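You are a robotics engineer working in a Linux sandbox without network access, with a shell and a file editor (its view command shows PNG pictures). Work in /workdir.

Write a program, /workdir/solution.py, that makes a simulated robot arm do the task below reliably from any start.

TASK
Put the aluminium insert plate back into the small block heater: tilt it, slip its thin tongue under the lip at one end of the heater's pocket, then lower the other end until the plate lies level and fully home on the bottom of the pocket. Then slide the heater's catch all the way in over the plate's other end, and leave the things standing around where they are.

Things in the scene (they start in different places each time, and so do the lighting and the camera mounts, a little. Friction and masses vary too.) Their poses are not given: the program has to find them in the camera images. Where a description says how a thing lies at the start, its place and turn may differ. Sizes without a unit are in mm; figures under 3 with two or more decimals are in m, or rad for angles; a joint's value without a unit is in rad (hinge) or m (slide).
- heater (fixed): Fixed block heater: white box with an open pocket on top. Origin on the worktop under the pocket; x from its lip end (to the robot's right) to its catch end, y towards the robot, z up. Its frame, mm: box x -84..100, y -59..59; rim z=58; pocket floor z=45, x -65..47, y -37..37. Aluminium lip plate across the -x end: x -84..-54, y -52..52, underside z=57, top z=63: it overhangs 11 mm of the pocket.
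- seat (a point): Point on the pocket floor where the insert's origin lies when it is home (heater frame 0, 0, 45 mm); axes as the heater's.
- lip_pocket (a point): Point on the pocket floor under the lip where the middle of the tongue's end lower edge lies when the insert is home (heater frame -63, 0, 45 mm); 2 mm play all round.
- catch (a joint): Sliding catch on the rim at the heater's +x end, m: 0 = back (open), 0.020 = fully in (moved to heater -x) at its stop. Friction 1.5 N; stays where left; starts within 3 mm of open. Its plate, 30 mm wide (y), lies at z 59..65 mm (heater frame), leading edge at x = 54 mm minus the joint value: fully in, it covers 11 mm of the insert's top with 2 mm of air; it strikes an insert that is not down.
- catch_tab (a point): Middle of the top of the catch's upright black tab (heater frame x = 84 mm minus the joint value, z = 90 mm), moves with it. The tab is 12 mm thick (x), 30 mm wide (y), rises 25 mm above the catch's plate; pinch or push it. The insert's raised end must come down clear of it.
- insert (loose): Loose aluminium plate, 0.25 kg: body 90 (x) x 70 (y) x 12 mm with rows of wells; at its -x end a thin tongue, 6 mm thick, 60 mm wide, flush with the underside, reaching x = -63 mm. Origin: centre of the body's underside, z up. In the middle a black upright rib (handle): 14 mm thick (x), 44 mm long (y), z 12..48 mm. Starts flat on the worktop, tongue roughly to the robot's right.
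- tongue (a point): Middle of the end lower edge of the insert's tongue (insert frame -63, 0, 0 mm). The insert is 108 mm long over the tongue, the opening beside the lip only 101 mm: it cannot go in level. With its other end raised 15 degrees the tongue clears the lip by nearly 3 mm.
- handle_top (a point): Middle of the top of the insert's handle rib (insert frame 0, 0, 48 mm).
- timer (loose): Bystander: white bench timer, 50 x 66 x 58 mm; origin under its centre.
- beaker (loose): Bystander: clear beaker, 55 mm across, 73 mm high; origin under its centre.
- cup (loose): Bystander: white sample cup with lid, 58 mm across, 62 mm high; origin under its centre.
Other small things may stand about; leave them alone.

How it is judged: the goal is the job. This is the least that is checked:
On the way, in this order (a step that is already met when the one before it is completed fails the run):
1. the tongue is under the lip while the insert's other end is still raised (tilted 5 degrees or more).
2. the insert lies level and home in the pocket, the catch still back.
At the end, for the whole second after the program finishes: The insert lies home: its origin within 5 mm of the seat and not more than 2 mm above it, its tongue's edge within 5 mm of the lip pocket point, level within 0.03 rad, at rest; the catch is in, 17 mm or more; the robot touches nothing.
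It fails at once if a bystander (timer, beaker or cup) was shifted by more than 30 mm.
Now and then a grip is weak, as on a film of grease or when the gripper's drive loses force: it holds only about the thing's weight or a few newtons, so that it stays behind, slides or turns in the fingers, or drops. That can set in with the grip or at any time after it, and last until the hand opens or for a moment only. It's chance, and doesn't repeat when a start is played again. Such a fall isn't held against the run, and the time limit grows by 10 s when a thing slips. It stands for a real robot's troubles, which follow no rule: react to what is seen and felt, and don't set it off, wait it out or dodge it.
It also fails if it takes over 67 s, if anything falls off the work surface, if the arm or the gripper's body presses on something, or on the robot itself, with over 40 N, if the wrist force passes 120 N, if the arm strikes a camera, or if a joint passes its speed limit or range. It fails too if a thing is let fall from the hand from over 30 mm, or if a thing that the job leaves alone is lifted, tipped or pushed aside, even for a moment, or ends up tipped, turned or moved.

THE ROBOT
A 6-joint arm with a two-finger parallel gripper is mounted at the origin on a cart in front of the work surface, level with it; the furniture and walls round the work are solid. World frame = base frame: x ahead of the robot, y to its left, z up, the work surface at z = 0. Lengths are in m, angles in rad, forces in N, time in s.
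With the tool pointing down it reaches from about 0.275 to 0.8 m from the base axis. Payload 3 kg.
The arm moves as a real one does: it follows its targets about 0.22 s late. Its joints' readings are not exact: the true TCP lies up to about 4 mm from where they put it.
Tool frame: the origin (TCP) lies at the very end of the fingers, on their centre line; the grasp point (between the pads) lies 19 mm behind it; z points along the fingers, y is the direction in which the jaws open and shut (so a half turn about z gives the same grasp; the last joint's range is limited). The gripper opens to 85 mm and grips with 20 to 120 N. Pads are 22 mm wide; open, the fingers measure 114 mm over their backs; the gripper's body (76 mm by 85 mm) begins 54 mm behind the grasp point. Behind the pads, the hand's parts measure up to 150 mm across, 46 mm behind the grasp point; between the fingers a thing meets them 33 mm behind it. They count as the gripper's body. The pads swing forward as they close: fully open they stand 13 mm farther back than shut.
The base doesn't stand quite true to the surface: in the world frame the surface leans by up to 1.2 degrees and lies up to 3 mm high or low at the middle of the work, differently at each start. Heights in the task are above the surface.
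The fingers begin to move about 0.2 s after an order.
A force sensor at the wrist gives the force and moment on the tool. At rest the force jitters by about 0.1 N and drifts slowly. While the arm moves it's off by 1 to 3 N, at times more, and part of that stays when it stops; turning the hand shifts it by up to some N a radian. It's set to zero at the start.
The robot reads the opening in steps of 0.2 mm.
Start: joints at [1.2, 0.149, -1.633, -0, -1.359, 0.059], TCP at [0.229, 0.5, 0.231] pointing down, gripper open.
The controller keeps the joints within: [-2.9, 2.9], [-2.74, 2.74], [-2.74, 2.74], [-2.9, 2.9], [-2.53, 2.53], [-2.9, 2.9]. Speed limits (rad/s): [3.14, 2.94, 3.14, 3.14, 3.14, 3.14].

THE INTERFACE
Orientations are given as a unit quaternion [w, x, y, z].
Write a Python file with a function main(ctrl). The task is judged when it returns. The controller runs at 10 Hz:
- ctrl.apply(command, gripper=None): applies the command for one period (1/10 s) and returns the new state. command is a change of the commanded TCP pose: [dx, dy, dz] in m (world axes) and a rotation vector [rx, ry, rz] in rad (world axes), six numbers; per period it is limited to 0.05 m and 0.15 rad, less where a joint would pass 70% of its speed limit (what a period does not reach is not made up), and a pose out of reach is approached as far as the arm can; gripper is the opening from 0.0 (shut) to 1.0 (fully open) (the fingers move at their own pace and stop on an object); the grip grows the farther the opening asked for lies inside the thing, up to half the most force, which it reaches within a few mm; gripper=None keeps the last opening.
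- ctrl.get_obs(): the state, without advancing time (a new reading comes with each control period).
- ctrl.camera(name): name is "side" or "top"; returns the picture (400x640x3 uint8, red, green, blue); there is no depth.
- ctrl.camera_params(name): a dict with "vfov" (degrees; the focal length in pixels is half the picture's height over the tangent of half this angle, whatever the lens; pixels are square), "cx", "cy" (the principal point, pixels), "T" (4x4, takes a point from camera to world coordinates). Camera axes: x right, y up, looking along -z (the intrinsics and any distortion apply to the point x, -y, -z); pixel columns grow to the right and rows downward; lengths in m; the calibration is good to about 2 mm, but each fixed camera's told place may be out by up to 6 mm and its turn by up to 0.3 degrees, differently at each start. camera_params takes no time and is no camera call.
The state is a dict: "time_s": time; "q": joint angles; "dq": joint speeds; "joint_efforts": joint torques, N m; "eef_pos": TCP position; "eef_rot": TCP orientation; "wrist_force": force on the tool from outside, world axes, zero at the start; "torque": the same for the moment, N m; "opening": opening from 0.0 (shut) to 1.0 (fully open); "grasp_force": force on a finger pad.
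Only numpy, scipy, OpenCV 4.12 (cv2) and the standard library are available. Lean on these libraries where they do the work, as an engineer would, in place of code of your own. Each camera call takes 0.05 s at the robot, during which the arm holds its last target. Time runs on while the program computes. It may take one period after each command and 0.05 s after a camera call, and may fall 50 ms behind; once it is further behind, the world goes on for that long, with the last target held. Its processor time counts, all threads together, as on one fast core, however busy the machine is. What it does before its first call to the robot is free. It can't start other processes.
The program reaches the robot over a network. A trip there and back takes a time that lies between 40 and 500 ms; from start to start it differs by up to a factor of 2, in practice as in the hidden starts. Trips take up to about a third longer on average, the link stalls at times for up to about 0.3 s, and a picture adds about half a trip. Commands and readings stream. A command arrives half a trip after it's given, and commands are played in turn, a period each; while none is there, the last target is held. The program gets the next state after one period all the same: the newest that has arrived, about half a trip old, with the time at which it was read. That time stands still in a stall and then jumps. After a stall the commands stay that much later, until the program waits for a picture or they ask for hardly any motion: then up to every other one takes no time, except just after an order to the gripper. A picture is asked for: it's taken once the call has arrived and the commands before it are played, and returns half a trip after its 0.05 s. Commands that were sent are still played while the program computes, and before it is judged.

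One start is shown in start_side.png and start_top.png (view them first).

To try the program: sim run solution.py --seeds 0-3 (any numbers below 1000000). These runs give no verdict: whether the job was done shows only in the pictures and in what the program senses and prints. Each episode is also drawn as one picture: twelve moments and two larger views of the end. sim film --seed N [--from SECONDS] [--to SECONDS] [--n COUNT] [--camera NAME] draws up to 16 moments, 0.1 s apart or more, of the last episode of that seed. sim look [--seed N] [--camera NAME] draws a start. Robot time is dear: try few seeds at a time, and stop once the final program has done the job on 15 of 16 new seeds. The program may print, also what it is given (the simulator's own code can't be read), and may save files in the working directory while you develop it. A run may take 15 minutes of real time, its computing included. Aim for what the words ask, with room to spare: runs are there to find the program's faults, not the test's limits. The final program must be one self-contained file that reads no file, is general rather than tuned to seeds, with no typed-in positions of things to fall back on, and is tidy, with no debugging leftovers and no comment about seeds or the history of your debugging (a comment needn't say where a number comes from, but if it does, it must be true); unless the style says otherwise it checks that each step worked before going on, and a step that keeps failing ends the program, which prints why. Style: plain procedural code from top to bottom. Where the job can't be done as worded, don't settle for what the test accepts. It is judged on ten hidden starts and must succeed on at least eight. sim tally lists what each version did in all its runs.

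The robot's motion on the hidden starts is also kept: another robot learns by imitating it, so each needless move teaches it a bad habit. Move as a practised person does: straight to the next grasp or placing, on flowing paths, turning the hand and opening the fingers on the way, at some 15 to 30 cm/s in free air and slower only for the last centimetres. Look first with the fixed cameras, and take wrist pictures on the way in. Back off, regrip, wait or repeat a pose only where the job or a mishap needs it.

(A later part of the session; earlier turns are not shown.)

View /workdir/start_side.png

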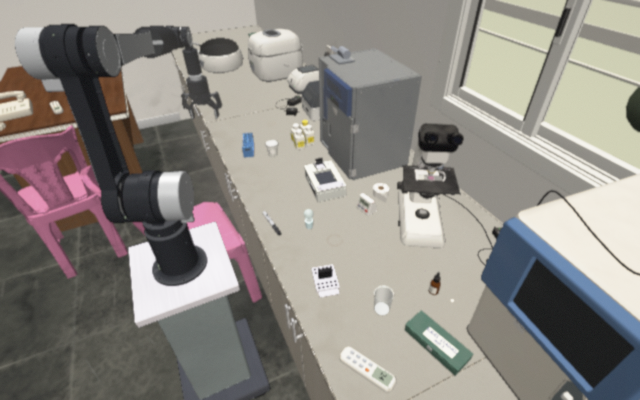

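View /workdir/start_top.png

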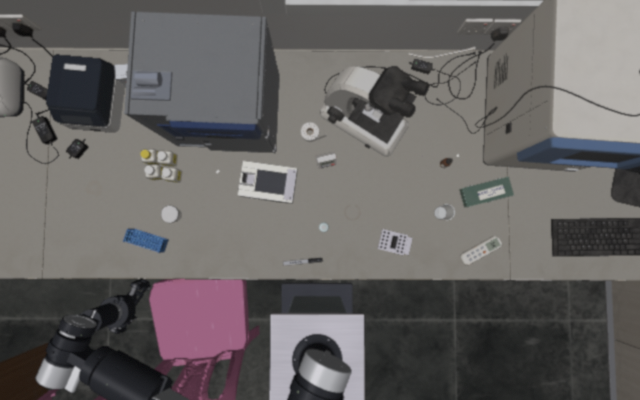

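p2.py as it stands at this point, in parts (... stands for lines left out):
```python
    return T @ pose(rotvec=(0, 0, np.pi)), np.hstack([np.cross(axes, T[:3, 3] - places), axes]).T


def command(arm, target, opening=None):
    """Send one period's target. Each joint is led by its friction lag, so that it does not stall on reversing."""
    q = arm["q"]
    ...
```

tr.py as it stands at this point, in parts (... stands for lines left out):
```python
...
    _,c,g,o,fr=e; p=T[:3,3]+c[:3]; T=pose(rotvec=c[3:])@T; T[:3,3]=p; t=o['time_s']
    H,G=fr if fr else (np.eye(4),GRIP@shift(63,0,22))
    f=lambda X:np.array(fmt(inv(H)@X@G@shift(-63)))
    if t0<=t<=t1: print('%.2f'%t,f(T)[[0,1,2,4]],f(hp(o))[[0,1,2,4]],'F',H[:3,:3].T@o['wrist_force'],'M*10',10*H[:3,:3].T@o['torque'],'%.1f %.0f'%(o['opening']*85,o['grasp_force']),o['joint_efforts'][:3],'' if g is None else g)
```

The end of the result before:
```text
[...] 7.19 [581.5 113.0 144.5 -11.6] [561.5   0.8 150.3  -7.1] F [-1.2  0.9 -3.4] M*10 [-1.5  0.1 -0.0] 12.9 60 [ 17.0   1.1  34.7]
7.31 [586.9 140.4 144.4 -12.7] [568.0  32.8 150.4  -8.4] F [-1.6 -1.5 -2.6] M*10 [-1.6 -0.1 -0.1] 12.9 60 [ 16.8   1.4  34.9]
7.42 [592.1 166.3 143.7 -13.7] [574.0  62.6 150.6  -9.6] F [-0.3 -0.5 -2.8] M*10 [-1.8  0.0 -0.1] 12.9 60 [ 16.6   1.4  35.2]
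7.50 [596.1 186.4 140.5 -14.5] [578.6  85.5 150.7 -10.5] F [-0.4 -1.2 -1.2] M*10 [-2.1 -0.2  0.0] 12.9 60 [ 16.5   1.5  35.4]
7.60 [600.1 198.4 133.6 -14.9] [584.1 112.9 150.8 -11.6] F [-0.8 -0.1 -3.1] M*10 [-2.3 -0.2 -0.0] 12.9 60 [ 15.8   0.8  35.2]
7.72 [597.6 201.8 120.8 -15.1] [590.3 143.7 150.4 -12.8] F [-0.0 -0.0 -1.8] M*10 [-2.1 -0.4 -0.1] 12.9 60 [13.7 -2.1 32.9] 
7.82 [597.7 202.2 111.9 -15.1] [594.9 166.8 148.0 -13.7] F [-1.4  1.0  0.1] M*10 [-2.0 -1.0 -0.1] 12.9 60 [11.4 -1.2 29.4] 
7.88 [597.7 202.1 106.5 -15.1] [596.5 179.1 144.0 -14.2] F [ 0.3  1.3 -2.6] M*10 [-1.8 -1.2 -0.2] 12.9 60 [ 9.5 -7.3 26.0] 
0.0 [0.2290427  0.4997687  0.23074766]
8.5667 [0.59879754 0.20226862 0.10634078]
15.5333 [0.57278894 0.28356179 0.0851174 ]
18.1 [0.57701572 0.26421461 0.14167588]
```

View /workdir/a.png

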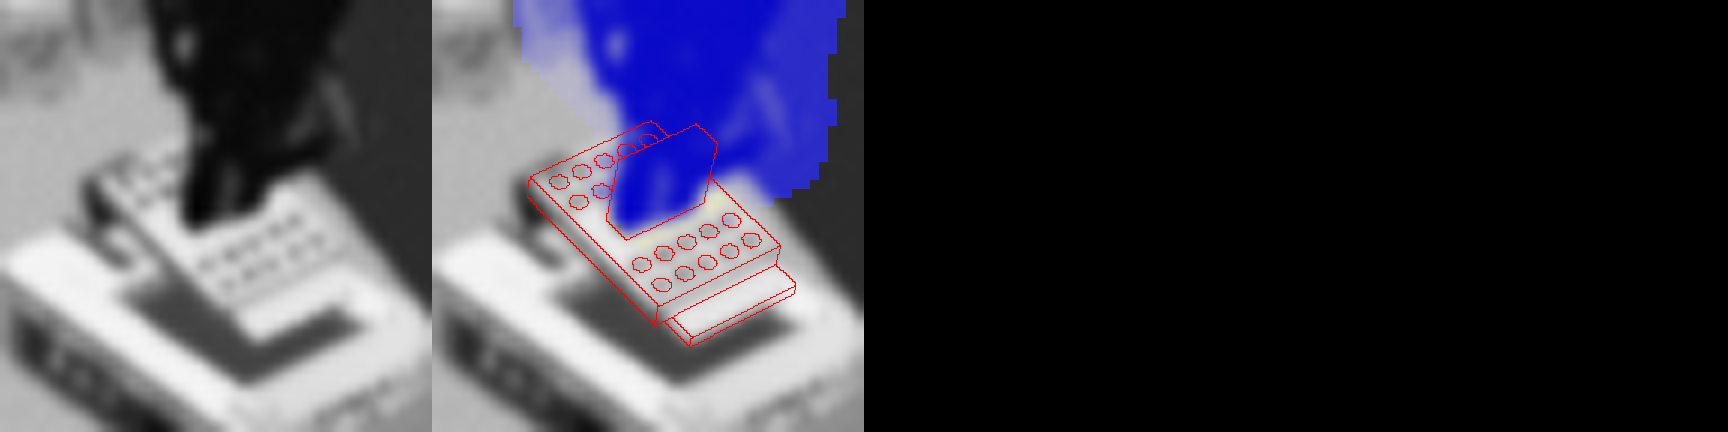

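```bash
cd /workdir; python3 - <<'E'
s=open('p1.py').read()
s=s.replace('''    sight = np.r_[inv(T)[:3, 3], 0, 0, 0]
    covariance += np.outer(sight, sight) * 0.03 ** 2 + np.diag(spread(0.25, (1, 1, 0.1)) ** 2)
''','''    sight = np.r_[inv(T)[:3, 3] - found["centre"], 0, 0, 0]
    about_centre = np.eye(6)
    about_centre[:3, 3:] = np.cross(np.eye(3), found["centre"])
    bias = about_centre * spread(0.25, (1, 1, 0.1))
    covariance += np.outer(sight, sight) * 0.03 ** 2 + bias @ bias.T
''').replace('''"pull": pull - info @ change,''','''"pull": pull - info @ change, "centre": (0, 0, np.median(model["points"][:, 2])),''')
a=s.index('def survey');b=s.index('def fmt')
s=s[:a]+'''def lay_on_worktop(scene, name):
    """Note that a thing stands flat on the worktop."""
    T = inv(scene["poses"]["worktop"]) @ scene["poses"][name]
    flat = pose([*T[:2, 3], 0], (0, 0, np.arctan2(T[1, 0], T[0, 0])))
    add_fact(scene, ("worktop",), (name,), flat, spread((FREE, FREE, 0.1), (0.02, 0.02, FREE)))
    scene["poses"][name] = scene["poses"]["worktop"] @ flat


def without_insert(view, insert):
    """The picture with the insert painted over in the shade of the worktop round it."""
    image = view["image"].copy()
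    area = window(view, INSERT, insert, 7)
    covered = coverage(draw(view, INSERT, insert, area), 0) < 0.99
    image[area][covered] = np.median(image[area][~covered])
    return image


def survey(ctrl):
    """Find the heater and the insert on the worktop."""
    top, side = take_picture(ctrl, "top"), take_picture(ctrl, "side")
    from_above = {"heater": find_heater(top), "insert": find_insert(top, spread(10, (1, 1, 10)))}
    for name, found in from_above.items():
        if found is None:
            raise Failure(f"the {name} is not to be seen")
    scene = {"poses": {}, "facts": {}}
    add_pose(scene, "top", top["T"], spread(3, 0.15))
    add_pose(scene, "side", side["T"], spread(3, 0.15))
    middle = np.mean([found["T"][:2, 3] for found in from_above.values()], 0)
    add_pose(scene, "worktop", pose([*middle, 0]), spread(2, 0.6))
    from_side = {}
    for name, model in (("heater", HEATER), ("insert", INSERT)):
        add_pose(scene, name, from_above[name]["T"])
        lay_on_worktop(scene, name)
        add_sighting(scene, top, (name,), from_above[name])
        from_side[name] = fit(side, model, search(side, model, scene["poses"][name], 7)[1], spread(10, 1))
        if from_side[name]["likeness"] > 0.8:
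            add_sighting(scene, side, (name,), from_side[name])
    solve(scene)
    scene["before"] = {"top": without_insert(top, from_above["insert"]["T"]),
                       "side": without_insert(side, from_side["insert"]["T"])}
    print("DBG survey chi %.1f" % scene["misfit"], *[f"{k} {fmt(scene['poses'][k])} {from_side[k]['likeness']:.2f}" for k in ("heater", "insert")])
    return scene


'''+s[b:]
s=s.replace('''; gives the remaining misfit (chi squared)."""''',''', and note the misfit that remains (chi squared)."""''').replace("    return 2 * result.cost","    scene[\"misfit\"] = 2 * result.cost")
s=s.replace("def find_insert(top):","def find_insert(top, sigma):").replace("INSERT, guesses, spread(10, (1, 1, 10)))","INSERT, guesses, sigma)")
s=s.replace("APPROACH_OPENING = 44\n","APPROACH_OPENING = 44\nTAB_OPENING = 36\n").replace('''
# The arm: each''','''
# Forces, N
TOUCH = 3
PRESS = 10                  # keeps the tongue on the pocket's floor
BUMP = 35

# The arm: each''').replace("(14, opening / 2 + 13, 2), (15, opening / 2 + 17, -35)","(13, opening / 2 + 10, 0), (15, opening / 2 + 17, -35)")
open('p1.py','w').write(s)

s=open('p2.py').read()
a=s.index('def command');b=s.index('def move');c=s.index('def feel')
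s=s[:a]+'''def contact_force(arm):
    return arm["state"]["wrist_force"] - arm["unloaded"]["wrist_force"]


def has_bumped(arm):
    return np.linalg.norm(contact_force(arm)) > BUMP


def connect(ctrl):
    arm = {"ctrl": ctrl, "state": ctrl.get_obs(), "drag": np.zeros(6), "lead": np.zeros(6)}
    arm.update(q=arm["state"]["q"], unloaded=arm["state"], target=hand_pose(arm), sent=hand_pose(arm))
    return arm


def command(arm, target, opening=None, pressing=False):
    """Send one period's target, and an opening (mm) if one is given.

    While the hand presses on something the servos do not make up for friction, and a joint that
    reverses would stall. Its target is then led by the change in its friction lag.
    """
    q = arm["q"]
    for _ in range(3):
        T, jacobian = kinematics(q)
        q = q + np.linalg.solve(jacobian, difference(T, target))
    drag = np.clip(arm["drag"] + 8 * (q - arm["q"]), -FRICTION_LAG, FRICTION_LAG)
    lead = arm["lead"] + drag - arm["drag"] if pressing else 0.6 * arm["lead"]
    sent = kinematics(q + lead)[0]
    state = arm["ctrl"].apply(difference(arm["sent"], sent), None if opening is None else opening / FULL_OPENING)
    arm.update(q=q, drag=drag, lead=lead, target=target, sent=sent, state=state)
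    state["target"] = target  # DBG


'''+s[b:c]+'''def at_height(T, z):
    """Pose T raised to at least z (mm)."""
    return shift(z=max(0, z - T[2, 3] / MM)) @ T


def look(arm, scene, name):
    """A picture placed by the scene's estimate of its camera, with the gripper masked.

    The hand is free and still for a picture, so the force sensor is zeroed as well.
    """
    view = take_picture(arm["ctrl"], name)
    view["T"] = scene["poses"][name]
    arm["state"] = arm["unloaded"] = arm["ctrl"].get_obs()
    mask_hand(view, hand_pose(arm), opening_mm(arm))
    return view


def let_go(arm):
    command(arm, arm["target"], opening=TAB_OPENING, pressing=True)
    if not wait_for(arm, lambda a: opening_mm(a) > 17, 2):
        raise Failure("the gripper does not open")


# ---------------------------------------------------------------- fetching the insert

def tongue_at(x, y, z, tilt):
    """The insert's pose in the heater's frame, with its tongue's edge at x, y, z (mm) and its other end raised."""
    return shift(x, y, z) @ pose(rotvec=(0, -tilt * DEG, 0)) @ shift(x=63)


def lean(T):
    """The angle (degrees) by which a pose's z axis is off upright."""
    return np.arccos(np.clip(T[2, 2], -1, 1)) / DEG


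def close_on_rib(arm):
    """Shut the fingers; True if they hold the rib firmly."""
    command(arm, arm["target"], opening=0)
    wait_for(arm, lambda a: opening_mm(a) < 16 and a["state"]["grasp_force"] > 30 or has_lost_insert(a), 1.3)
    return 8 < opening_mm(arm) < 16 and arm["state"]["grasp_force"] > 30


def pick_up(arm, scene, insert):
    """Go to the insert and grip its rib. Gives the names of the poses that describe the grip."""
    grasp = scene["poses"][insert] @ inv(GRIP)
    legs = [(at_height(grasp @ shift(z=-50), CLEAR_HEIGHT), TRAVEL), (grasp @ shift(z=-30), 0.2), (grasp, 0.1)]
    if move(arm, legs, opening=APPROACH_OPENING, until=has_bumped):
        raise Mishap("the hand met something on its way to the insert")
    arrive(arm, 15)
    if not close_on_rib(arm):
        if has_lost_insert(arm):
            raise Mishap("the fingers missed the rib")
        print("The grip is weak: gripping again.")
        let_go(arm)
        if not close_on_rib(arm):
            raise Mishap("the fingers get no firm hold of the rib")
    reading = hand_pose(arm)
    hand = add_pose(scene, "hand", reading, spread(1.7, 0.2))
    # The jaws square the rib and centre it between them; along the pads it stays as it lay.
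    grip = add_pose(scene, "grip", GRIP, spread((0.3, 15, 15), (10, 0.2, 0.2)))
    add_fact(scene, (insert,), (hand, grip), np.eye(4), spread((20, 0.7, 1), (0.4, 10, 10)))
    return {"insert": insert, "hand": hand, "grip": grip, "reading": reading}


def carry(arm, scene):
    """Bring the insert, tilting it on the way, to just above the pocket."""
    heater = scene["poses"]["heater"]
    hover = heater @ tongue_at(ENTRY_X, 0, HOVER_Z, TILT) @ inv(GRIP)
    x, y, z = (inv(heater) @ arm["target"] @ GRIP @ shift(x=-63))[:3, 3] / MM
    if -70 < x < -50 and abs(y) < 12 and z < 55:
        # The tongue may be under the lip: it comes out the way it went in.
        legs = [(heater @ tongue_at(out, y, z + 1, TILT) @ inv(GRIP), 0.025) for out in (x + 2, ENTRY_X)]
    elif -70 < x < -35 and abs(y) < 12:
        legs = [(shift(z=15) @ arm["target"], 0.1)]
    else:
        legs = [(at_height(shift(z=30) @ arm["target"], CARRY_HEIGHT), 0.2), (at_height(hover, CARRY_HEIGHT), TRAVEL)]
    if not move(arm, legs + [(hover, 0.12)], until=lambda a: has_lost_insert(a) or has_bumped(a)):
        arrive(arm, 5)
    if has_lost_insert(arm):
        raise Mishap("the insert slipped out of the fingers")
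    if has_bumped(arm):
        raise Mishap("the insert caught on something")


def line_up(arm, scene, held):
    """Look at the insert over the pocket. Gives the heater's pose as the joints measure it, and the grip."""
    side = look(arm, scene, "side")
    reading = hand_pose(arm)
    fits = []
    for sunk, roll in [(0, 0), (8, 0), (16, 0), (8, -12), (8, 12)]:
        guess = search(side, INSERT, reading @ GRIP @ pose((0, 0, -sunk * MM), (roll * DEG, 0, 0)), 4)[1]
        fits.append(fit(side, INSERT, guess, spread(4, (6, 0.5, 0.5)), before=scene["before"]["side"]))
        if fits[-1]["likeness"] > 0.95 and fits[-1]["pattern"] > 0.7:
            break
    found = max(fits, key=lambda f: f["likeness"] + 0.2 * f["pattern"])
    if found["likeness"] < 0.8:
        print("The held insert cannot be made out: going by touch.")
        return scene["poses"]["heater"], GRIP
    hand = add_pose(scene, "hand", reading, spread(2.5, 0.3))
    add_fact(scene, (held["hand"],), (hand,), inv(held["reading"]) @ reading, spread(1, 0.15))
    add_sighting(scene, side, (hand, held["grip"]), found)
    misfit = scene["misfit"]
    solve(scene)
    print("DBG line_up %d %.2f %.2f" % (len(fits), found["likeness"], found["pattern"]), fmt(inv(reading @ GRIP) @ found["T"]), "chi %.1f" % (scene["misfit"] - misfit), "grip", fmt(inv(GRIP) @ scene["poses"][held["grip"]]))
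    if scene["misfit"] > misfit + 16:
        print("The insert has moved in the fingers.")
        add_fact(scene, (held["insert"],), (held["hand"], held["grip"]), np.eye(4), spread((20, 4, 12), (5, 10, 10)))
        solve(scene)
        print("DBG  chi %.1f" % (scene["misfit"] - misfit), "grip", fmt(inv(GRIP) @ scene["poses"][held["grip"]]))
    poses = scene["poses"]
    return reading @ inv(poses[hand]) @ poses["heater"], poses[held["grip"]]


def put_back(arm, scene, grip):
    """Set the insert down where it first lay."""
    down = scene["poses"]["insert"] @ inv(GRIP)
    lowest = transform(inv(GRIP) @ grip, INSERT["points"])[:, 2].min() / MM
    move(arm, [(at_height(arm["target"], CARRY_HEIGHT - lowest), 0.15), (at_height(down, CARRY_HEIGHT - lowest), TRAVEL),
               (shift(z=6 - lowest) @ down, 0.15)], until=has_lost_insert)
    if not has_lost_insert(arm):
        move(arm, [(shift(z=-4 - lowest) @ down, 0.012)], until=lambda a: contact_force(a)[2] > TOUCH, ease=0)


# ---------------------------------------------------------------- finding it again after a mishap

def find_near(arm, scene, last):
    """Look from the side for the insert flat on the worktop near its last place. Gives its pose's name or None."""
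    if (inv(scene["poses"]["worktop"]) @ last)[2, 3] > 5 * MM:
        return None
    side = look(arm, scene, "side")
    guess = search(side, INSERT, last, 6)[1]
    found = fit(side, INSERT, guess, spread((15, 15, 5), (1, 1, 10)), 8, scene["before"]["side"])
    print("DBG near %.2f %.2f" % (found["likeness"], found["pattern"]), fmt(inv(last) @ found["T"]))
    if found["likeness"] < 0.94 or found["pattern"] < 0.7:
        return None
    insert = add_pose(scene, "insert", found["T"])
    lay_on_worktop(scene, insert)
    add_sighting(scene, side, (insert,), found)
    solve(scene)
    return insert


def find_anywhere(arm, scene):
    """Draw the arm back out of the top camera's view and find the insert, on the worktop or on the heater."""
    aside = pose((0.26, np.copysign(0.24, arm["target"][1, 3]), 0.19), (np.pi, 0, 0))
    move(arm, [(aside, TRAVEL)])
    arrive(arm, 20)
    top, side = look(arm, scene, "top"), look(arm, scene, "side")
    sigma = spread((10, 10, 30), 10)
    from_above = find_insert(top, sigma)
    if from_above is None:
        raise Failure("the insert is not to be seen lying upright with its tongue to the right")
    from_above = fit(top, INSERT, from_above["T"], sigma, before=scene["before"]["top"])
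    pixel = project(top, from_above["T"], np.zeros(3))
    guesses = [pose(point_at_height(top, pixel, z * MM), to_vec(from_above["T"])[3:]) for z in range(0, 91, 10)]
    ranked = sorted((search(side, INSERT, T, 2) for T in guesses), key=lambda hit: -hit[0])
    fits = [fit(side, INSERT, T, spread(5, 3), before=scene["before"]["side"]) for _, T in ranked[:3]]
    from_side = max(fits, key=lambda found: found["likeness"])
    if from_side["likeness"] < 0.8:
        raise Failure("the side camera cannot tell how high the insert lies")
    insert = add_pose(scene, "insert", from_side["T"])
    add_sighting(scene, top, (insert,), from_above)
    add_sighting(scene, side, (insert,), from_side)
    solve(scene)
    lying = inv(scene["poses"]["worktop"]) @ scene["poses"][insert]
    print("DBG anywhere %.2f %.2f" % (from_above["pattern"], from_side["likeness"]), fmt(inv(scene["poses"]["heater"]) @ scene["poses"][insert]), scene["misfit"])
    if lying[2, 3] < 5 * MM and lean(lying) < 5:
        lay_on_worktop(scene, insert)
        solve(scene)
    elif lean(lying) > 40:
        raise Failure("the insert leans too steeply to be picked up")
    return insert


# ---------------------------------------------------------------- working by touch in the heater's frame

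def start_feeling(arm, heater, grip):
    """The state of guarded moves. Its spot is the commanded x, y, z (mm) of the tongue's edge, and the tilt."""
    return {"arm": arm, "heater": heater, "grip": grip, "spot": np.array([ENTRY_X, 0, 56, TILT], float)}


def hand_for(job, spot):
    return job["heater"] @ tongue_at(*spot) @ inv(job["grip"])


def tongue_now(job):
    return (inv(job["heater"]) @ hand_pose(job["arm"]) @ job["grip"] @ shift(x=-63))[:3, 3] / MM


def force_now(job):
    return contact_force(job["arm"]) @ job["heater"][:3, :3]


def contact_point(job):
    """Where the contact force's line crosses the insert's underside: x, y (mm) in the insert's frame."""
    arm = job["arm"]
    axes = (hand_pose(arm) @ job["grip"])[:3, :3]
    force = contact_force(arm) @ axes
    sensor = transform(inv(job["grip"]), (0, 0, -SENSOR_SETBACK * MM))
    moment = (arm["state"]["torque"] - arm["unloaded"]["torque"]) @ axes + np.cross(sensor, force)
    return np.array([-moment[1], moment[0]]) / max(force[2], 1) / MM


def creep(job, change, seconds, until, press=False):
    """Change the spot steadily until the force meets a condition; gives whether it did.

    With press, the height gives way so as to keep a light load on the tongue.
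    """
    steps = max(1, round(seconds / PERIOD))
    for step in range(steps):
        force = force_now(job)
        job["spot"] += np.array(change) / steps
        if press:
            job["spot"][2] += np.clip(0.02 * (force[2] - PRESS), -0.15, 0.3)
        command(job["arm"], hand_for(job, job["spot"]), pressing=np.linalg.norm(force) > TOUCH)
        if has_lost_insert(job["arm"]):
            raise Mishap("the insert slipped out of the fingers")
        if until(force_now(job)):
            return True
    return False


def touch_down(job):
    """Lower the tilted insert until it rests on something. True if that is the floor and not the rim."""
    depth = job["spot"][2] - 34
    if not creep(job, (0, 0, -depth, 0), depth / 9, lambda force: force[2] > TOUCH):
        raise Mishap("the pocket's floor was not felt")
    print("DBG touch", tongue_now(job).round(1), contact_point(job).round(), force_now(job).round(1), job["arm"]["state"]["time_s"])
    return tongue_now(job)[2] < 49.5


def step_off_rim(job):
    """Slide the insert sideways, away from the corner that rests on the rim, and centre it in the pocket."""
    creep(job, (0, 0, 0, 0), 0.2, lambda force: force[2] > PRESS)
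    way = -np.sign(contact_point(job)[1])
    print("DBG rim", tongue_now(job).round(1), contact_point(job).round(), force_now(job).round(1))
    creep(job, (0, 10 * way, 0, 0), 1.7, lambda force: force[2] < TOUCH or -way * force[1] > 5 + 0.6 * force[2], True)
    came_free = force_now(job)[2] < TOUCH
    print("DBG off", tongue_now(job).round(1), came_free, force_now(job).round(1))
    middle = tongue_now(job)[1] + (1.5 if came_free else -2) * way
    creep(job, (0, middle - job["spot"][1], 0, 0), 0.2, lambda force: False)


def slide_under_lip(job):
    """Slide the tongue along until it is stopped. True if by the pocket's end wall and not by the lip's edge."""
    def stopped(force):
        return force[0] > 5 + 0.6 * max(force[2], 0)

    run = job["spot"][0] + 59
    if not (creep(job, (-run, 0, 0, 0), run / 18, stopped, True) or creep(job, (-15, 0, 0, 0), 1.6, stopped, True)):
        raise Mishap("the pocket's end wall was not felt")
    reached = tongue_now(job)[0]
    print("DBG wall", tongue_now(job).round(1), force_now(job).round(1))
    under = reached < -58
    if under:
        error = reached - WALL_X
        job["heater"] = job["heater"] @ shift(x=error)
        job["spot"][0] -= error
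    creep(job, ((-63 if under else reached + 4) - job["spot"][0], 0, 0, 0), 0.2, lambda force: False, True)
    return under


def put_in(job):
    """Tongue down onto the floor and along under the lip, then lower the other end."""
    job["arm"]["ctrl"].frame = job["heater"], job["grip"]  # DBG
    legs = [(hand_for(job, job["spot"] + (0, 0, 10, 0)), 0.05), (hand_for(job, job["spot"]), 0.04)]
    move(job["arm"], legs, ease=0.1)
    for _ in range(3):
        if touch_down(job) and slide_under_lip(job):
            break
        step_off_rim(job)
    else:
        raise Mishap("the tongue does not go under the lip")
    for turn, seconds in ((2, 0.3), (TILT - 4, 0.9), (2, 0.4)):
        if creep(job, (0, 0, 0, -turn), seconds, lambda force: np.linalg.norm(force) > BUMP, True):
            break
    print("DBG down", job["spot"].round(1), tongue_now(job).round(1), force_now(job).round(1))


def hand_over(heater, x, z):
    """The hand upright over the heater's centre line, fingertips at x, z (mm)."""
    return heater @ shift(x, 0, z) @ pose(rotvec=to_vec(GRIP)[3:])


def is_home(arm, scene):
    """Whether the side camera shows the insert level on its seat."""
    side = look(arm, scene, "side")
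    seat = scene["poses"]["heater"] @ shift(z=45)
    found = fit(side, INSERT, search(side, INSERT, seat, 3)[1], spread(3, 4), 4, scene["before"]["side"])
    handle_top = (0, 0, 48 * MM)
    sight = transform(seat, handle_top) - side["T"][:3, 3]
    off = np.cross(transform(found["T"], handle_top) - transform(seat, handle_top), sight / np.linalg.norm(sight))
    print("DBG home %.2f %.2f" % (found["likeness"], found["pattern"]), fmt(inv(seat) @ found["T"]), np.linalg.norm(off).round(4))
    return found["likeness"] > 0.8 and np.linalg.norm(off) < 4.5 * MM and lean(inv(seat) @ found["T"]) < 5


def straddle_tab(arm, heater):
    """Put the open fingers down on either side of the catch's tab."""
    above = hand_over(heater, 81, 112)
    legs = [(at_height(arm["target"], above[2, 3] / MM), 0.15), (above, 0.22), (hand_over(heater, 81, 77), 0.12)]
    move(arm, legs, opening=TAB_OPENING, ease=0.4)
    arrive(arm, 12)


def close_catch(arm, heater):
    """Push the tab in to its stop with the inside of the outer finger; if it is blocked early, draw it back."""
    def pad_at(x):
        return hand_over(heater, x - TAB_OPENING / 2, 77)

    def stopped(a):
        return contact_force(a) @ heater[:3, 0] > 7

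    felt = move(arm, [(pad_at(88), 0.06), (pad_at(74), 0.03), (pad_at(60), 0.01)], until=stopped, ease=0.2)
    reached = (inv(heater) @ hand_pose(arm))[0, 3] / MM + opening_mm(arm) / 2
    print("DBG catch", felt, round(reached, 1), arm["state"]["time_s"])
    if reached > 75:
        move(arm, [(pad_at(77 + TAB_OPENING), 0.05)], ease=0.3)
        raise Mishap("the catch is blocked")
    if not felt:
        raise Mishap("the catch's stop was not felt")
    move(arm, [(pad_at(78), 0.08), (shift(z=60) @ pad_at(80), 0.2)], ease=0.3)
    arrive(arm, 20)


# ---------------------------------------------------------------- the job

def seat_insert(arm, scene, insert):
    """Take the insert from where it lies to the pocket and let go. Gives the heater's pose as the joints measure it."""
    held = pick_up(arm, scene, insert)
    carry(arm, scene)
    heater, grip = line_up(arm, scene, held)
    if lean(inv(GRIP) @ grip) > 5:
        put_back(arm, scene, grip)
        raise Mishap("the insert had turned in the fingers and was set down")
    job = start_feeling(arm, heater, grip)
    put_in(job)
    let_go(arm)
    return job["heater"]


def lies_in_pocket(scene, insert):
    T = inv(scene["poses"]["heater"] @ shift(z=45)) @ scene["poses"][insert]
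    return np.linalg.norm(T[:2, 3]) < 5 * MM and abs(T[2, 3]) < 3.5 * MM and lean(T) < 4


def do_job(ctrl):
    arm = connect(ctrl)
    scene = survey(ctrl)
    insert = "insert"
    for _ in range(4):
        try:
            already_home = lies_in_pocket(scene, insert)
            heater = scene["poses"]["heater"] if already_home else seat_insert(arm, scene, insert)
            straddle_tab(arm, heater)
            if not (already_home or is_home(arm, scene)):
                raise Mishap("the insert does not lie home")
            close_catch(arm, heater)
            return
        except Mishap as mishap:
            print(f"At {arm['state']['time_s']:.1f} s {mishap}.")
        let_go(arm)
        move(arm, [(at_height(arm["target"], CARRY_HEIGHT), 0.2)], ease=0.3)
        insert = find_near(arm, scene, scene["poses"][insert]) or find_anywhere(arm, scene)
    raise Failure("four attempts went wrong")


def main(ctrl):
    cv2.setNumThreads(1)
    try:
        do_job(ctrl)
        print("The insert is home and the catch is in.")
    except Failure as failure:
        print(f"Stopped: {failure}.")
'''
open('p2.py','w').write(s)
s=open('p1.py').read()
s=s.replace('''class Failure(Exception):
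    """A step that cannot be made to work."""
''','''class Mishap(Exception):
    """A step went wrong; the insert is looked for and the job taken up again."""


class Failure(Exception):
    """The job cannot be finished."""
''').replace("HOVER_Z =","WALL_X = -63.7              # where the tilted tongue's edge is when pressed to the end wall\nHOVER_Z =").replace("FULL_OPENING =","CARRY_HEIGHT = 145          # the same with the insert in the hand\nFULL_OPENING =").replace("FRICTION_LAG =","SENSOR_SETBACK = 165        # from the TCP back to the force sensor, mm\nFRICTION_LAG =")
open('p1.py','w').write(s)
E
sed -i "s/f(T)\[\[0,1,2,4\]\]/f(o.get('target',T))[[0,1,2,4]],(f(T)-f(o.get('target',T)))[:3]/; s/,o\['joint_efforts'\]\[:3\]//" tr.py
cat p1.py p2.py wrap.py > dev.py; sim run dev.py --seeds 0-1; python3 tr.py 83809 8.4 30
```

```text
seed 0: ran (18.33 s, 0.39 s of it while the program computed)
  peaks (forces smoothed over 0.04 s; joint_speed as a share of its limit): {'wrist_N': 33.72, 'joint_speed': 0.31}
  printed:
    LOG 18153
    DBG survey chi 9.9 heater [430.0, -171.3, -2.5, 0.6, -0.6, 73.2] 0.99 insert [571.6, 295.7, 2.7, 0.2, -0.8, 99.2] 0.97
    DBG line_up 1 0.98 0.92 [-1.4, 2.9, 0.4, 1.2, -0.0, -0.1] chi 1.3 grip [-0.0, 1.6, -1.3, 0.3, -0.0, -0.0]
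    DBG touch [-45.8  -0.1  43.6] [-34.  23.] [ 0.5 -0.1  3.6] 10.1
    DBG wall [-60.5  -1.4  43.5] [20.  -3.7 16.8]
    DBG down [-63.    0.   43.2  14.3] [-64.1  -1.2  43.8] [30.2 -5.9 16.8]
    DBG home 0.98 0.92 [4.3, -1.0, -3.1, -1.1, -3.9, 0.5] 0.0015
    DBG catch True 68.4 15.9667
    The insert is home and the catch is in.
seed 1: ran (21.45 s, 0.41 s of it while the program computed)
  peaks (forces smoothed over 0.04 s; joint_speed as a share of its limit): {'wrist_N': 26.43, 'joint_speed': 0.22}
  printed:
    LOG 83809
    DBG survey chi 16.4 heater [601.9, 191.8, -1.6, 0.4, 0.1, 105.5] 0.95 insert [520.2, -187.1, -0.1, 0.3, 0.3, 64.8] 0.98
    DBG line_up 1 0.99 0.87 [-0.9, -1.7, 1.7, 1.1, 0.3, -0.0] chi 3.6 grip [-0.0, 1.0, 0.4, 0.3, 0.0, -0.0]
    DBG touch [-45.7  -0.3  45.3] [-62.  19.] [1.4 0.3 4.7] 11.025
    DBG wall [-63.6  -1.6  45.2] [16.6 -1.5 14.2]
    DBG down [-63.    0.   42.5   0. ] [-62.5  -0.9  45.3] [ 1.2 -0.4  6.7]
    DBG home 0.97 0.65 [1.5, 0.7, -0.2, 0.8, -1.9, 3.3] 0.0002
    DBG catch True 69.6 18.9833
    The insert is home and the catch is in.
seed 0 drawn, picture: /workdir/pics/film_13_0.png
seed 1 drawn, picture: /workdir/pics/film_13_1.png
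2 run
8.47 [600.1 200.9 107.9 -14.9] [ 0.0  0.0  0.0] [601.2 200.6 113.1 -14.9] F [-0.2  0.1 -3.2] M*10 [-3.0 -0.9  0.0] 12.9 60 
8.56 [600.1 200.9 107.9 -14.9] [ 0.0  0.0  0.0] [601.7 201.0 111.9 -14.9] F [-0.5  0.0 -2.7] M*10 [-2.8 -0.8 -0.0] 12.9 60 
cam side
9.03 [-46.0  -1.7  69.9 -15.0] [ 0.0  0.0  0.0] [-45.9  -3.3  73.3 -15.0] F [-0.1  0.4 -2.9] M*10 [ 0.2  2.9  0.0] 12.9 60 
9.12 [-46.0  -0.1  65.5 -15.0] [ 0.0  0.0  0.0] [-45.9  -3.1  73.1 -15.0] F [ 0.1  0.4 -2.5] M*10 [-0.0  2.9  0.1] 12.9 60 
9.20 [-46.0   0.0  61.5 -15.0] [ 0.0  0.0  0.0] [-45.8  -3.0  72.6 -15.0] F [ 0.0  0.0 -2.2] M*10 [ 0.0  3.0  0.1] 12.9 60 
9.32 [-46.0   0.0  57.5 -15.0] [ 0.0 -0.0  0.0] [-45.8  -2.0  70.0 -15.0] F [ 0.2  0.4 -2.3] M*10 [ 0.1  3.0  0.1] 12.9 60 
9.42 [-46.0   0.0  56.0 -15.0] [ 0.0  0.0  0.0] [-45.8  -1.0  67.2 -15.0] F [ 0.3  0.5 -3.0] M*10 [ 0.1  3.0  0.0] 12.9 60 
9.52 [-46.0   0.0  55.1 -15.0] [ 0.0  0.0  0.0] [-45.8  -0.6  64.0 -15.0] F [ 0.2  0.5 -2.4] M*10 [ 0.1  3.0  0.1] 12.9 60 
9.62 [-46.0   0.0  54.2 -15.0] [ 0.0  0.0  0.0] [-45.8  -0.3  60.3 -15.0] F [-0.2  0.5 -2.2] M*10 [ 0.1  3.1  0.0] 12.9 60 
9.71 [-46.0  -0.0  53.3 -15.0] [ 0.0  0.0 -0.1] [-45.8  -0.1  58.1 -15.0] F [ 0.2  0.1 -2.3] M*10 [ 0.2  3.1  0.2] 12.9 60 
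9.82 [-46.0   0.0  52.3 -15.0] [ 0.0  0.0  0.0] [-45.8  -0.2  56.4 -15.0] F [ 0.1  0.3 -2.3] M*10 [ 0.0  3.0  0.0] 12.9 60 
9.93 [-46.0   0.0  51.4 -15.0] [ 0.0  0.0  0.0] [-45.8  -0.2  55.4 -15.0] F [ 0.2  0.6 -2.7] M*10 [ 0.1  2.9 -0.0] 12.9 60 
10.01 [-46.0   0.0  50.5 -15.0] [ 0.0  0.0  0.0] [-45.8  -0.3  54.6 -15.0] F [ 0.0  0.4 -2.7] M*10 [ 0.0  2.9  0.1] 12.9 60 
10.12 [-46.0  -0.0  49.6 -15.0] [ 0.0  0.0  0.0] [-45.8  -0.2  53.5 -15.0] F [-0.0  0.2 -2.2] M*10 [ 0.0  3.0  0.1] 12.9 60 
10.20 [-46.0  -0.0  48.7 -15.0] [ 0.0  0.0  0.0] [-45.8  -0.2  52.8 -15.0] F [-0.0  0.1 -2.2] M*10 [-0.0  3.0  0.0] 12.9 60 
10.32 [-46.0   0.0  47.8 -15.0] [ 0.0  0.0 -0.1] [-45.8  -0.2  51.6 -15.0] F [-0.3  0.1 -2.4] M*10 [ 0.0  2.9  0.0] 12.9 60 
10.43 [-46.0   0.0  46.8 -15.0] [ 0.0  0.0  0.0] [-45.8  -0.2  50.6 -15.0] F [-0.0  0.3 -2.4] M*10 [ 0.1  2.9  0.0] 12.9 60 
10.53 [-46.0   0.0  45.9 -15.0] [ 0.0  0.0  0.0] [-45.8  -0.2  49.8 -15.0] F [-0.1  0.4 -2.5] M*10 [ 0.0  2.9  0.0] 12.9 60 
10.62 [-46.0   0.0  45.0 -15.0] [ 0.0  0.0  0.0] [-45.8  -0.2  48.8 -15.0] F [-0.2 -0.1 -3.0] M*10 [ 0.2  2.8  0.1] 12.9 60 
10.71 [-46.0   0.0  44.1 -15.0] [ 0.0 -0.0  0.0] [-45.8  -0.2  48.0 -15.0] F [-0.1  0.3 -2.4] M*10 [ 0.1  2.9 -0.0] 12.9 60 
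10.82 [-46.0   0.0  43.2 -15.0] [ 0.0  0.0  0.0] [-45.7  -0.2  47.0 -15.0] F [ 0.4  0.4 -2.5] M*10 [ 0.1  3.1 -0.1] 12.9 60 
10.93 [-46.0  -0.0  42.3 -15.0] [ 0.0  0.0 -0.1] [-45.7  -0.2  46.1 -15.0] F [-0.0  0.1 -2.5] M*10 [ 0.1  3.1 -0.1] 12.9 60 
11.03 [-46.0   0.0  41.3 -15.0] [ 0.0 -0.0  0.0] [-45.7  -0.3  45.3 -15.0] F [ 1.1  0.7  2.2] M*10 [ 1.3  0.9  0.1] 12.9 61 
11.12 [-47.9   0.0  41.2 -15.0] [-3.8 -0.0  1.6] [-45.5  -0.4  45.0 -15.0] F [ 1.7  1.6  7.1] M*10 [ 3.8 -0.3  0.0] 12.9 62 
11.22 [-49.7  -0.0  41.2 -15.0] [-4.4 -1.9  3.1] [-45.4  -0.6  44.8 -15.0] F [  2.7   3.1  13.0] M*10 [ 6.6 -2.2  0.2] 12.9 63 
11.30 [-51.6   0.0  41.3 -15.0] [-4.8 -1.9  3.2] [-45.4  -0.6  44.6 -15.1] F [  3.6   3.5  16.7] M*10 [ 7.1 -4.0  0.1] 12.9 63 
11.40 [-53.4  -0.0  41.5 -15.0] [-5.4 -1.9  3.2] [-45.3  -0.7  44.5 -15.1] F [  5.0   3.6  20.2] M*10 [ 7.9 -7.3 -0.1] 12.9 64 
11.52 [-55.3  -0.0  41.8 -15.0] [-5.4 -1.9  3.2] [-45.3  -0.8  44.4 -15.1] F [  5.1   3.8  22.4] M*10 [ 8.3 -8.0 -0.4] 12.9 64 
11.62 [-57.1   0.0  42.1 -15.0] [-5.5 -1.8  3.2] [-46.2  -1.0  44.4 -15.1] F [  7.0   1.6  22.8] M*10 [  2.7 -11.3  -0.1] 12.9 64 
11.72 [-59.0   0.0  42.4 -15.0] [-5.5 -1.8  3.2] [-48.3  -1.6  44.5 -15.1] F [  5.4   1.1  19.4] M*10 [ 2.4 -8.9  0.0] 12.9 64 
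11.80 [-59.9  -0.0  42.6 -15.0] [-5.5 -1.9  3.5] [-49.7  -1.9  44.6 -15.1] F [  5.7   0.6  18.4] M*10 [ 2.3 -8.2 -0.1] 12.9 63 
11.92 [-60.9  -0.0  42.8 -15.0] [-5.5 -2.0  3.7] [-52.1  -2.2  44.6 -15.1] F [  5.2   0.4  16.9] M*10 [ 2.2 -7.1 -0.1] 12.9 63 
12.02 [-61.8  -0.0  43.0 -15.0] [-5.5 -1.9  3.6] [-53.9  -2.5  44.7 -15.1] F [ 4.0 -0.7 15.0] M*10 [ 1.3 -6.3 -0.2] 12.9 63 
12.12 [-62.7   0.0  43.2 -15.0] [-5.5 -1.8  3.3] [-55.4  -2.2  44.8 -15.1] F [ 3.7 -0.7 12.2] M*10 [ 0.2 -4.6 -0.2] 12.9 63 
12.22 [-63.7   0.0  43.3 -15.0] [-5.5 -1.8  3.2] [-56.5  -2.0  44.8 -15.1] F [ 3.6 -0.6 11.6] M*10 [ 0.4 -4.2 -0.1] 12.9 62 
12.32 [-64.6   0.0  43.3 -15.0] [-5.5 -1.8  3.2] [-57.5  -1.8  44.8 -15.1] F [ 3.0 -0.3  9.9] M*10 [ 0.2 -3.5 -0.1] 12.9 62 
12.43 [-65.6   0.0  43.4 -15.0] [-5.5 -1.8  3.2] [-58.6  -1.7  44.9 -15.1] F [ 2.7 -0.1  8.9] M*10 [ 0.3 -2.6 -0.3] 12.9 62 
12.50 [-66.5   0.0  43.4 -15.0] [-5.5 -1.7  3.2] [-59.4  -1.6  44.9 -15.1] F [ 2.8  0.1  8.2] M*10 [ 0.4 -2.2 -0.1] 12.9 62 
12.62 [-67.4   0.0  43.4 -15.0] [-5.5 -1.7  3.2] [-60.4  -1.5  44.8 -15.1] F [  3.8   0.2  11.3] M*10 [ 1.2 -4.3 -0.1] 12.9 62 
12.72 [-68.4   0.0  43.5 -15.0] [-5.5 -1.7  3.2] [-61.2  -1.5  44.8 -15.1] F [  3.5   0.5  11.1] M*10 [ 1.1 -4.0 -0.0] 12.9 62 
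12.82 [-69.3   0.0  43.6 -15.0] [-5.5 -1.7  3.2] [-62.1  -1.5  44.8 -15.1] F [  3.5   0.0  10.4] M*10 [ 1.0 -3.9 -0.1] 12.9 62 
12.93 [-70.2  -0.0  43.6 -15.0] [-5.6 -1.7  3.2] [-63.1  -1.5  44.8 -15.1] F [ 4.1 -0.4 10.8] M*10 [ 0.6 -5.7 -0.3] 12.9 62 
13.03 [-71.2   0.0  43.7 -15.0] [-5.5 -1.7  3.2] [-63.3  -1.5  45.0 -15.1] F [ 9.5 -0.3 10.8] M*10 [ -0.1 -17.0  -0.7] 12.7 62 
13.12 [-72.1   0.0  43.8 -15.0] [-5.5 -1.7  3.2] [-63.5  -1.5  45.1 -15.1] F [12.8 -0.8 11.1] M*10 [ -0.7 -24.3  -1.0] 12.7 62 
13.22 [-73.1  -0.0  43.8 -15.0] [-5.5 -1.7  3.2] [-63.6  -1.6  45.2 -15.2] F [16.3 -1.1 11.6] M*10 [ -1.2 -32.7  -1.4] 12.7 62 
13.32 [-68.0   0.0  43.9 -15.0] [ 0.3 -1.6  4.7] [-63.8  -1.6  45.3 -15.2] F [20.3 -1.4 11.6] M*10 [ -1.8 -40.6  -1.7] 12.7 62 
13.40 [-62.9  -0.0  44.0 -15.0] [ 0.8 -1.6  4.7] [-63.9  -1.6  45.4 -15.2] F [23.0 -1.5 11.9] M*10 [ -2.3 -47.3  -2.1] 12.7 62 
13.52 [-62.9  -0.0  44.1 -14.3] [-1.0 -1.6  4.8] [-64.0  -1.6  45.4 -15.2] F [23.9 -1.8 11.8] M*10 [ -2.9 -48.5  -2.1] 12.7 62 
13.62 [-62.9   0.0  44.2 -13.7] [-1.0 -1.6  4.8] [-63.8  -1.5  45.4 -15.2] F [16.1 -1.4  7.7] M*10 [ -2.5 -32.5  -1.5] 12.7 62 
13.72 [-62.9  -0.0  44.2 -13.0] [-1.0 -1.7  4.8] [-62.8  -1.2  45.2 -15.2] F [-0.7  0.3  1.2] M*10 [ 0.2  4.9  0.1] 12.7 61 
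13.81 [-62.9  -0.0  44.1 -11.8] [-1.0 -1.7  4.9] [-62.7  -1.2  44.9 -14.8] F [ 0.9 -0.1  6.2] M*10 [ 0.5  0.5  0.0] 12.7 62 
13.90 [-62.9   0.0  44.0 -10.6] [-0.9 -1.7  5.0] [-62.7  -1.1  45.0 -14.2] F [ 0.0 -0.8  4.2] M*10 [-1.4  3.4  0.2] 12.7 62 
14.01 [-62.9  -0.0  44.0  -9.3] [-0.9 -1.8  4.9] [-63.1  -0.7  45.4 -13.3] F [-0.3 -0.1 -2.0] M*10 [-0.3  2.5 -0.1] 12.7 61 
14.12 [-62.9   0.0  43.8  -8.1] [-0.5 -1.1  3.0] [-63.6  -0.3  46.3 -12.1] F [-0.0  0.2 -2.7] M*10 [ 0.3  2.4 -0.1] 12.7 61 
14.22 [-62.9  -0.0  43.7  -6.9] [-0.3 -0.7  1.8] [-63.6  -0.9  47.5 -11.1] F [-0.3  0.4 -2.3] M*10 [ 0.1  2.1  0.1] 12.7 61 
14.32 [-62.9  -0.0  43.5  -5.7] [-0.2 -0.4  1.1] [-63.4  -1.4  48.3  -9.9] F [ 0.2  0.5 -2.3] M*10 [ 0.1  2.0  0.0] 12.7 61 
14.41 [-62.9   0.0  43.4  -4.4] [-0.1 -0.3  0.6] [-63.2  -1.3  48.0  -8.8] F [ 0.4  0.4 -2.3] M*10 [ 0.0  1.7 -0.1] 12.7 61 
14.53 [-62.9  -0.0  43.2  -3.2] [-0.1 -0.2  0.4] [-63.0  -1.3  47.6  -7.4] F [ 0.5  0.5 -2.6] M*10 [ 0.2  1.5  0.1] 12.7 61 
14.61 [-62.9  -0.0  43.1  -2.0] [-0.1 -0.1  0.2] [-63.0  -1.3  47.6  -6.5] F [ 0.2 -0.0 -2.5] M*10 [ 0.1  1.2 -0.0] 12.7 61 
14.71 [-62.9  -0.0  42.9  -1.5] [-0.1 -0.1  0.2] [-62.9  -1.5  47.8  -5.3] F [ 0.2  0.2 -2.4] M*10 [-0.0  0.9 -0.1] 12.7 61 
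14.82 [-62.9  -0.0  42.8  -1.0] [-0.1  0.0  0.1] [-62.8  -1.7  48.1  -3.9] F [-0.3  0.2 -2.1] M*10 [ 0.1  0.6  0.0] 12.7 61 
14.93 [-62.9   0.0  42.6  -0.5] [ 0.0 -0.0  0.1] [-62.7  -1.4  46.8  -2.8] F [-0.1  0.5 -2.5] M*10 [ 0.1  0.4  0.1] 12.7 61 
15.03 [-62.9  -0.0  42.5   0.0] [ 0.0  0.0  0.0] [-62.5  -0.9  45.3  -2.0] F [ 1.0 -0.0  4.2] M*10 [ 0.5  0.5  0.1] 12.7 62 
15.12 [-62.9  -0.0  42.5   0.0] [ 0.0  0.0  0.0] [-62.5  -1.0  45.2  -1.4] F [ 1.7  1.4  6.4] M*10 [ 2.9  1.1 -0.5] 12.7 62 0.4235294117647059
15.22 [-62.9  -0.0  42.5   0.0] [ 0.0  0.0  0.0] [-62.5  -1.1  45.1  -0.9] F [ 2.2  1.7  8.0] M*10 [ 3.9  1.7 -0.8] 12.7 62 
15.32 [-62.9  -0.0  42.5   0.0] [ 0.0  0.0  0.0] [-62.7  -1.2  45.5  -0.4] F [  0.3   4.2  13.6] M*10 [ 9.7  0.5 -0.8] 12.7 63 
15.42 [-62.9  -0.0  42.5   0.0] [ 0.0  0.0  0.0] [-62.8  -1.2  45.2  -0.1] F [-0.2 -0.1  0.8] M*10 [-0.1  0.1 -0.1] 17.5 0 
15.52 [-62.9   0.0  42.8   0.0] [ 0.0  0.0  0.0] [-62.6  -0.7  43.7  -0.1] F [ 0.3  0.3  0.2] M*10 [ 0.1 -0.0 -0.0] 32.3 0 0.4235294117647059
15.62 [-63.0   0.0  46.9   0.0] [ 0.0  0.0  0.0] [-62.7  -0.3  43.1  -0.0] F [ 0.0  0.4 -0.1] M*10 [-0.0 -0.2 -0.0] 36.0 0 
15.71 [-63.0   0.1  57.8   0.0] [ 0.0  0.0  0.0] [-62.8  -0.3  43.1  -0.0] F [ 0.1  0.5 -0.2] M*10 [ 0.1 -0.1  0.0] 36.0 0 
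15.82 [-62.8   0.3  72.3   0.0] [ 0.0  0.0  0.0] [-62.8  -0.3  43.1   0.0] F [ 0.2  0.4 -0.2] M*10 [-0.1 -0.0  0.0] 36.0 0 
15.92 [-58.3   0.4  84.3   0.0] [ 0.0  0.0  0.0] [-62.8   0.0  43.1   0.0] F [ 0.2 -0.3 -0.1] M*10 [-0.5 -0.2  0.1] 36.0 0 
16.02 [-44.1   0.5  89.6   0.0] [ 0.0  0.0  0.0] [-63.3   4.6  46.7   0.1] F [ 0.3  1.1 -1.2] M*10 [ 0.3  0.1  0.0] 36.0 0 
16.12 [-23.1   0.7  90.3   0.0] [ 0.0  0.0  0.0] [-62.8   4.6  58.1   0.1] F [-0.8  1.5 -1.4] M*10 [ 0.1  0.1 -0.2] 36.0 0 
16.22 [-1.9  0.9 90.0  0.0] [ 0.0  0.0  0.0] [-58.9   1.6  73.4   0.0] F [-0.3  1.3 -0.2] M*10 [-0.2  0.3 -0.0] 36.0 0 
16.32 [ 12.8   1.0  86.0   0.0] [ 0.0  0.0  0.0] [-48.1   0.1  84.3   0.0] F [-0.0 -0.2  0.8] M*10 [-0.0  0.4 -0.0] 36.0 0 
16.43 [ 17.7   1.0  76.7   0.0] [ 0.0  0.0  0.0] [-31.9  -0.0  88.6   0.0] F [-0.6  0.0  0.3] M*10 [ 0.0  0.1  0.0] 36.0 0 
16.52 [ 18.0   1.0  65.5   0.0] [ 0.0  0.0  0.0] [-13.2  -0.7  92.1  -0.0] F [ 0.0  1.2 -0.8] M*10 [ 0.2 -0.1  0.1] 36.0 0 
16.62 [ 18.0   1.0  57.9   0.0] [ 0.0  0.0  0.0] [ 1.4 -1.0 92.0 -0.0] F [ 0.2 -0.6  0.8] M*10 [-0.1 -0.4 -0.1] 36.0 0 
16.73 [ 18.0   1.0  55.5   0.0] [ 0.0  0.0  0.0] [ 11.6   1.0  84.1   0.1] F [ 1.3  0.4 -0.0] M*10 [ 0.4 -0.4 -0.0] 36.0 0 
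16.81 [ 18.0   1.0  55.4   0.0] [ 0.0  0.0  0.0] [15.7 -1.2 76.7  0.0] F [ 0.8  0.4 -0.3] M*10 [ 0.1 -0.3  0.0] 36.0 0 
16.91 [ 18.0   1.0  55.4   0.0] [ 0.0  0.0  0.0] [17.4 -2.4 68.6  0.0] F [-0.2 -0.4 -0.1] M*10 [-0.1 -0.1  0.0] 36.0 0 
17.02 [ 18.0   1.0  55.4   0.0] [ 0.0  0.0  0.0] [17.5 -0.6 61.0  0.1] F [ 0.1  0.2  0.1] M*10 [ 0.0  0.1 -0.0] 36.0 0 
cam side
17.38 [ 17.1   1.0  55.4   0.0] [ 0.0  0.0  0.0] [ 17.7   0.3  56.8   0.1] F [ 0.1  0.3 -0.2] M*10 [-0.0  0.0  0.1] 36.0 0 
17.49 [ 12.0   1.0  55.4   0.0] [ 0.0  0.0  0.0] [ 17.8   0.5  56.5   0.1] F [ 0.1  0.1  0.1] M*10 [ 0.0 -0.1 -0.1] 36.0 0 
17.59 [  6.8   1.0  55.4   0.0] [ 0.0  0.0  0.0] [ 17.8   0.6  56.3   0.1] F [ 0.3  0.1  0.1] M*10 [-0.0 -0.1  0.1] 36.0 0 
17.68 [  3.5   1.0  55.4   0.0] [ 0.0  0.0  0.0] [ 17.7   0.9  56.0   0.1] F [ 0.3  0.5  0.2] M*10 [-0.1 -0.1  0.1] 36.0 0 
17.79 [  0.5   1.0  55.4   0.0] [ 0.0  0.0  0.0] [ 17.3   1.4  55.2   0.1] F [ 0.8  0.1  0.1] M*10 [ 0.1 -0.3  0.1] 36.0 0 
17.89 [-2.5  1.0 55.4  0.0] [ 0.0  0.0  0.0] [ 13.6   1.7  54.3   0.1] F [ 0.7 -0.4  0.5] M*10 [ 0.0 -0.2 -0.1] 36.0 0 
17.98 [-5.5  1.0 55.4  0.0] [ 0.0  0.0  0.0] [  8.9   1.8  53.5   0.1] F [ 0.2  0.5 -0.2] M*10 [ 0.1 -0.0 -0.0] 36.0 0 
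18.09 [-7.5  1.0 55.4  0.0] [ 0.0  0.0  0.0] [  4.0   1.9  52.9   0.1] F [ 1.2 -0.0  1.7] M*10 [ 0.3 -3.4  0.1] 36.0 1 
18.19 [-8.5  1.0 55.4  0.0] [ 0.0  0.0  0.0] [  0.1   1.9  53.0   0.1] F [ 1.7 -0.0 -1.2] M*10 [ 0.2 -2.8 -0.1] 36.0 1 
18.29 [-9.5  1.0 55.4  0.0] [ 0.0  0.0  0.0] [-2.9  1.8 53.8  0.0] F [ 1.8  0.4 -1.8] M*10 [ 0.6 -2.7  0.2] 36.0 1 
18.39 [-10.5   1.0  55.4   0.0] [ 0.0  0.0  0.0] [-5.4  1.4 54.8  0.0] F [ 1.5  0.3 -1.5] M*10 [ 0.9 -2.7  0.2] 36.0 1 
18.48 [-11.5   1.0  55.4   0.0] [ 0.0  0.0  0.0] [-7.0  1.1 55.4 -0.0] F [ 1.8  1.1 -1.3] M*10 [ 0.9 -2.7  0.1] 36.0 1 
18.58 [-12.5   1.0  55.4   0.0] [ 0.0  0.0  0.0] [-8.3  1.0 55.7 -0.0] F [ 1.8  0.9 -1.6] M*10 [ 0.8 -2.6  0.1] 36.0 1 
18.68 [-13.5   1.0  55.4   0.0] [ 0.0  0.0  0.0] [-9.3  1.0 55.8 -0.0] F [ 1.4  0.6 -1.3] M*10 [ 0.9 -2.6  0.2] 36.0 1 
18.79 [-14.5   1.0  55.4   0.0] [ 0.0  0.0  0.0] [-10.4   0.9  55.8  -0.0] F [ 1.9  0.8 -1.4] M*10 [ 0.9 -2.5  0.2] 36.0 1 
18.88 [-15.5   1.0  55.4   0.0] [ 0.0  0.0  0.0] [-11.2   0.9  55.9  -0.0] F [ 4.4  1.0 -0.2] M*10 [ 1.1 -8.6  0.4] 36.0 2 
18.98 [-16.5   1.0  55.4   0.0] [ 0.0  0.0  0.0] [-11.4   0.8  56.0  -0.0] F [ 9.7  1.4 -1.2] M*10 [  2.0 -17.7   0.3] 36.0 5 
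19.09 [-16.1   1.0  55.4   0.0] [ 0.0  0.0  0.0] [-11.4   0.7  55.9  -0.1] F [11.5  1.2 -1.0] M*10 [  1.6 -21.4   0.3] 36.0 6 
19.18 [-12.1   1.0  55.4   0.0] [ 0.0  0.0  0.0] [-11.5   0.7  55.9  -0.2] F [14.6  1.5 -1.0] M*10 [  1.9 -27.2   0.1] 36.0 7 
19.28 [-5.5  1.0 58.2  0.0] [ 0.0  0.0  0.0] [-11.5   0.6  55.8  -0.2] F [16.7  1.2 -1.2] M*10 [  1.7 -30.8  -0.0] 36.0 8 
19.39 [-2.6  1.2 71.9  0.0] [ 0.0  0.0  0.0] [-11.6   0.7  55.8  -0.2] F [16.5  1.1 -1.5] M*10 [  1.8 -30.4   0.1] 36.0 8 
19.48 [-1.8  1.3 91.6  0.0] [ 0.0  0.0  0.0] [-11.5   0.6  55.8  -0.2] F [16.4  1.1 -1.5] M*10 [  1.7 -30.5   0.2] 36.0 8 
19.59 [ -1.3   1.5 108.9   0.0] [ 0.0  0.0  0.0] [-11.2   1.0  56.4  -0.2] F [ 4.6  0.4 -4.8] M*10 [ 0.3 -8.0  0.4] 36.0 2 
19.69 [ -1.1   1.5 115.2   0.0] [ 0.0  0.0  0.0] [-10.4   3.8  62.4  -0.1] F [-0.4  1.4 -0.8] M*10 [ 0.3  0.3 -0.0] 36.0 0 
19.79 [ -1.1   1.5 115.4   0.0] [ 0.0  0.0  0.0] [-7.5  3.5 78.5 -0.1] F [-1.6 -0.6 -0.2] M*10 [ 0.1  0.1 -0.0] 36.0 0 
19.88 [ -1.1   1.5 115.4   0.0] [ 0.0  0.0  0.0] [-4.3  1.4 95.2 -0.2] F [ 0.0 -0.1  0.8] M*10 [-0.1  0.0  0.1] 36.0 0 
19.98 [ -1.1   1.5 115.4   0.0] [ 0.0  0.0  0.0] [ -1.9   0.6 107.5  -0.2] F [ 0.6  1.4  0.6] M*10 [ 0.1 -0.2 -0.0] 36.0 0
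```

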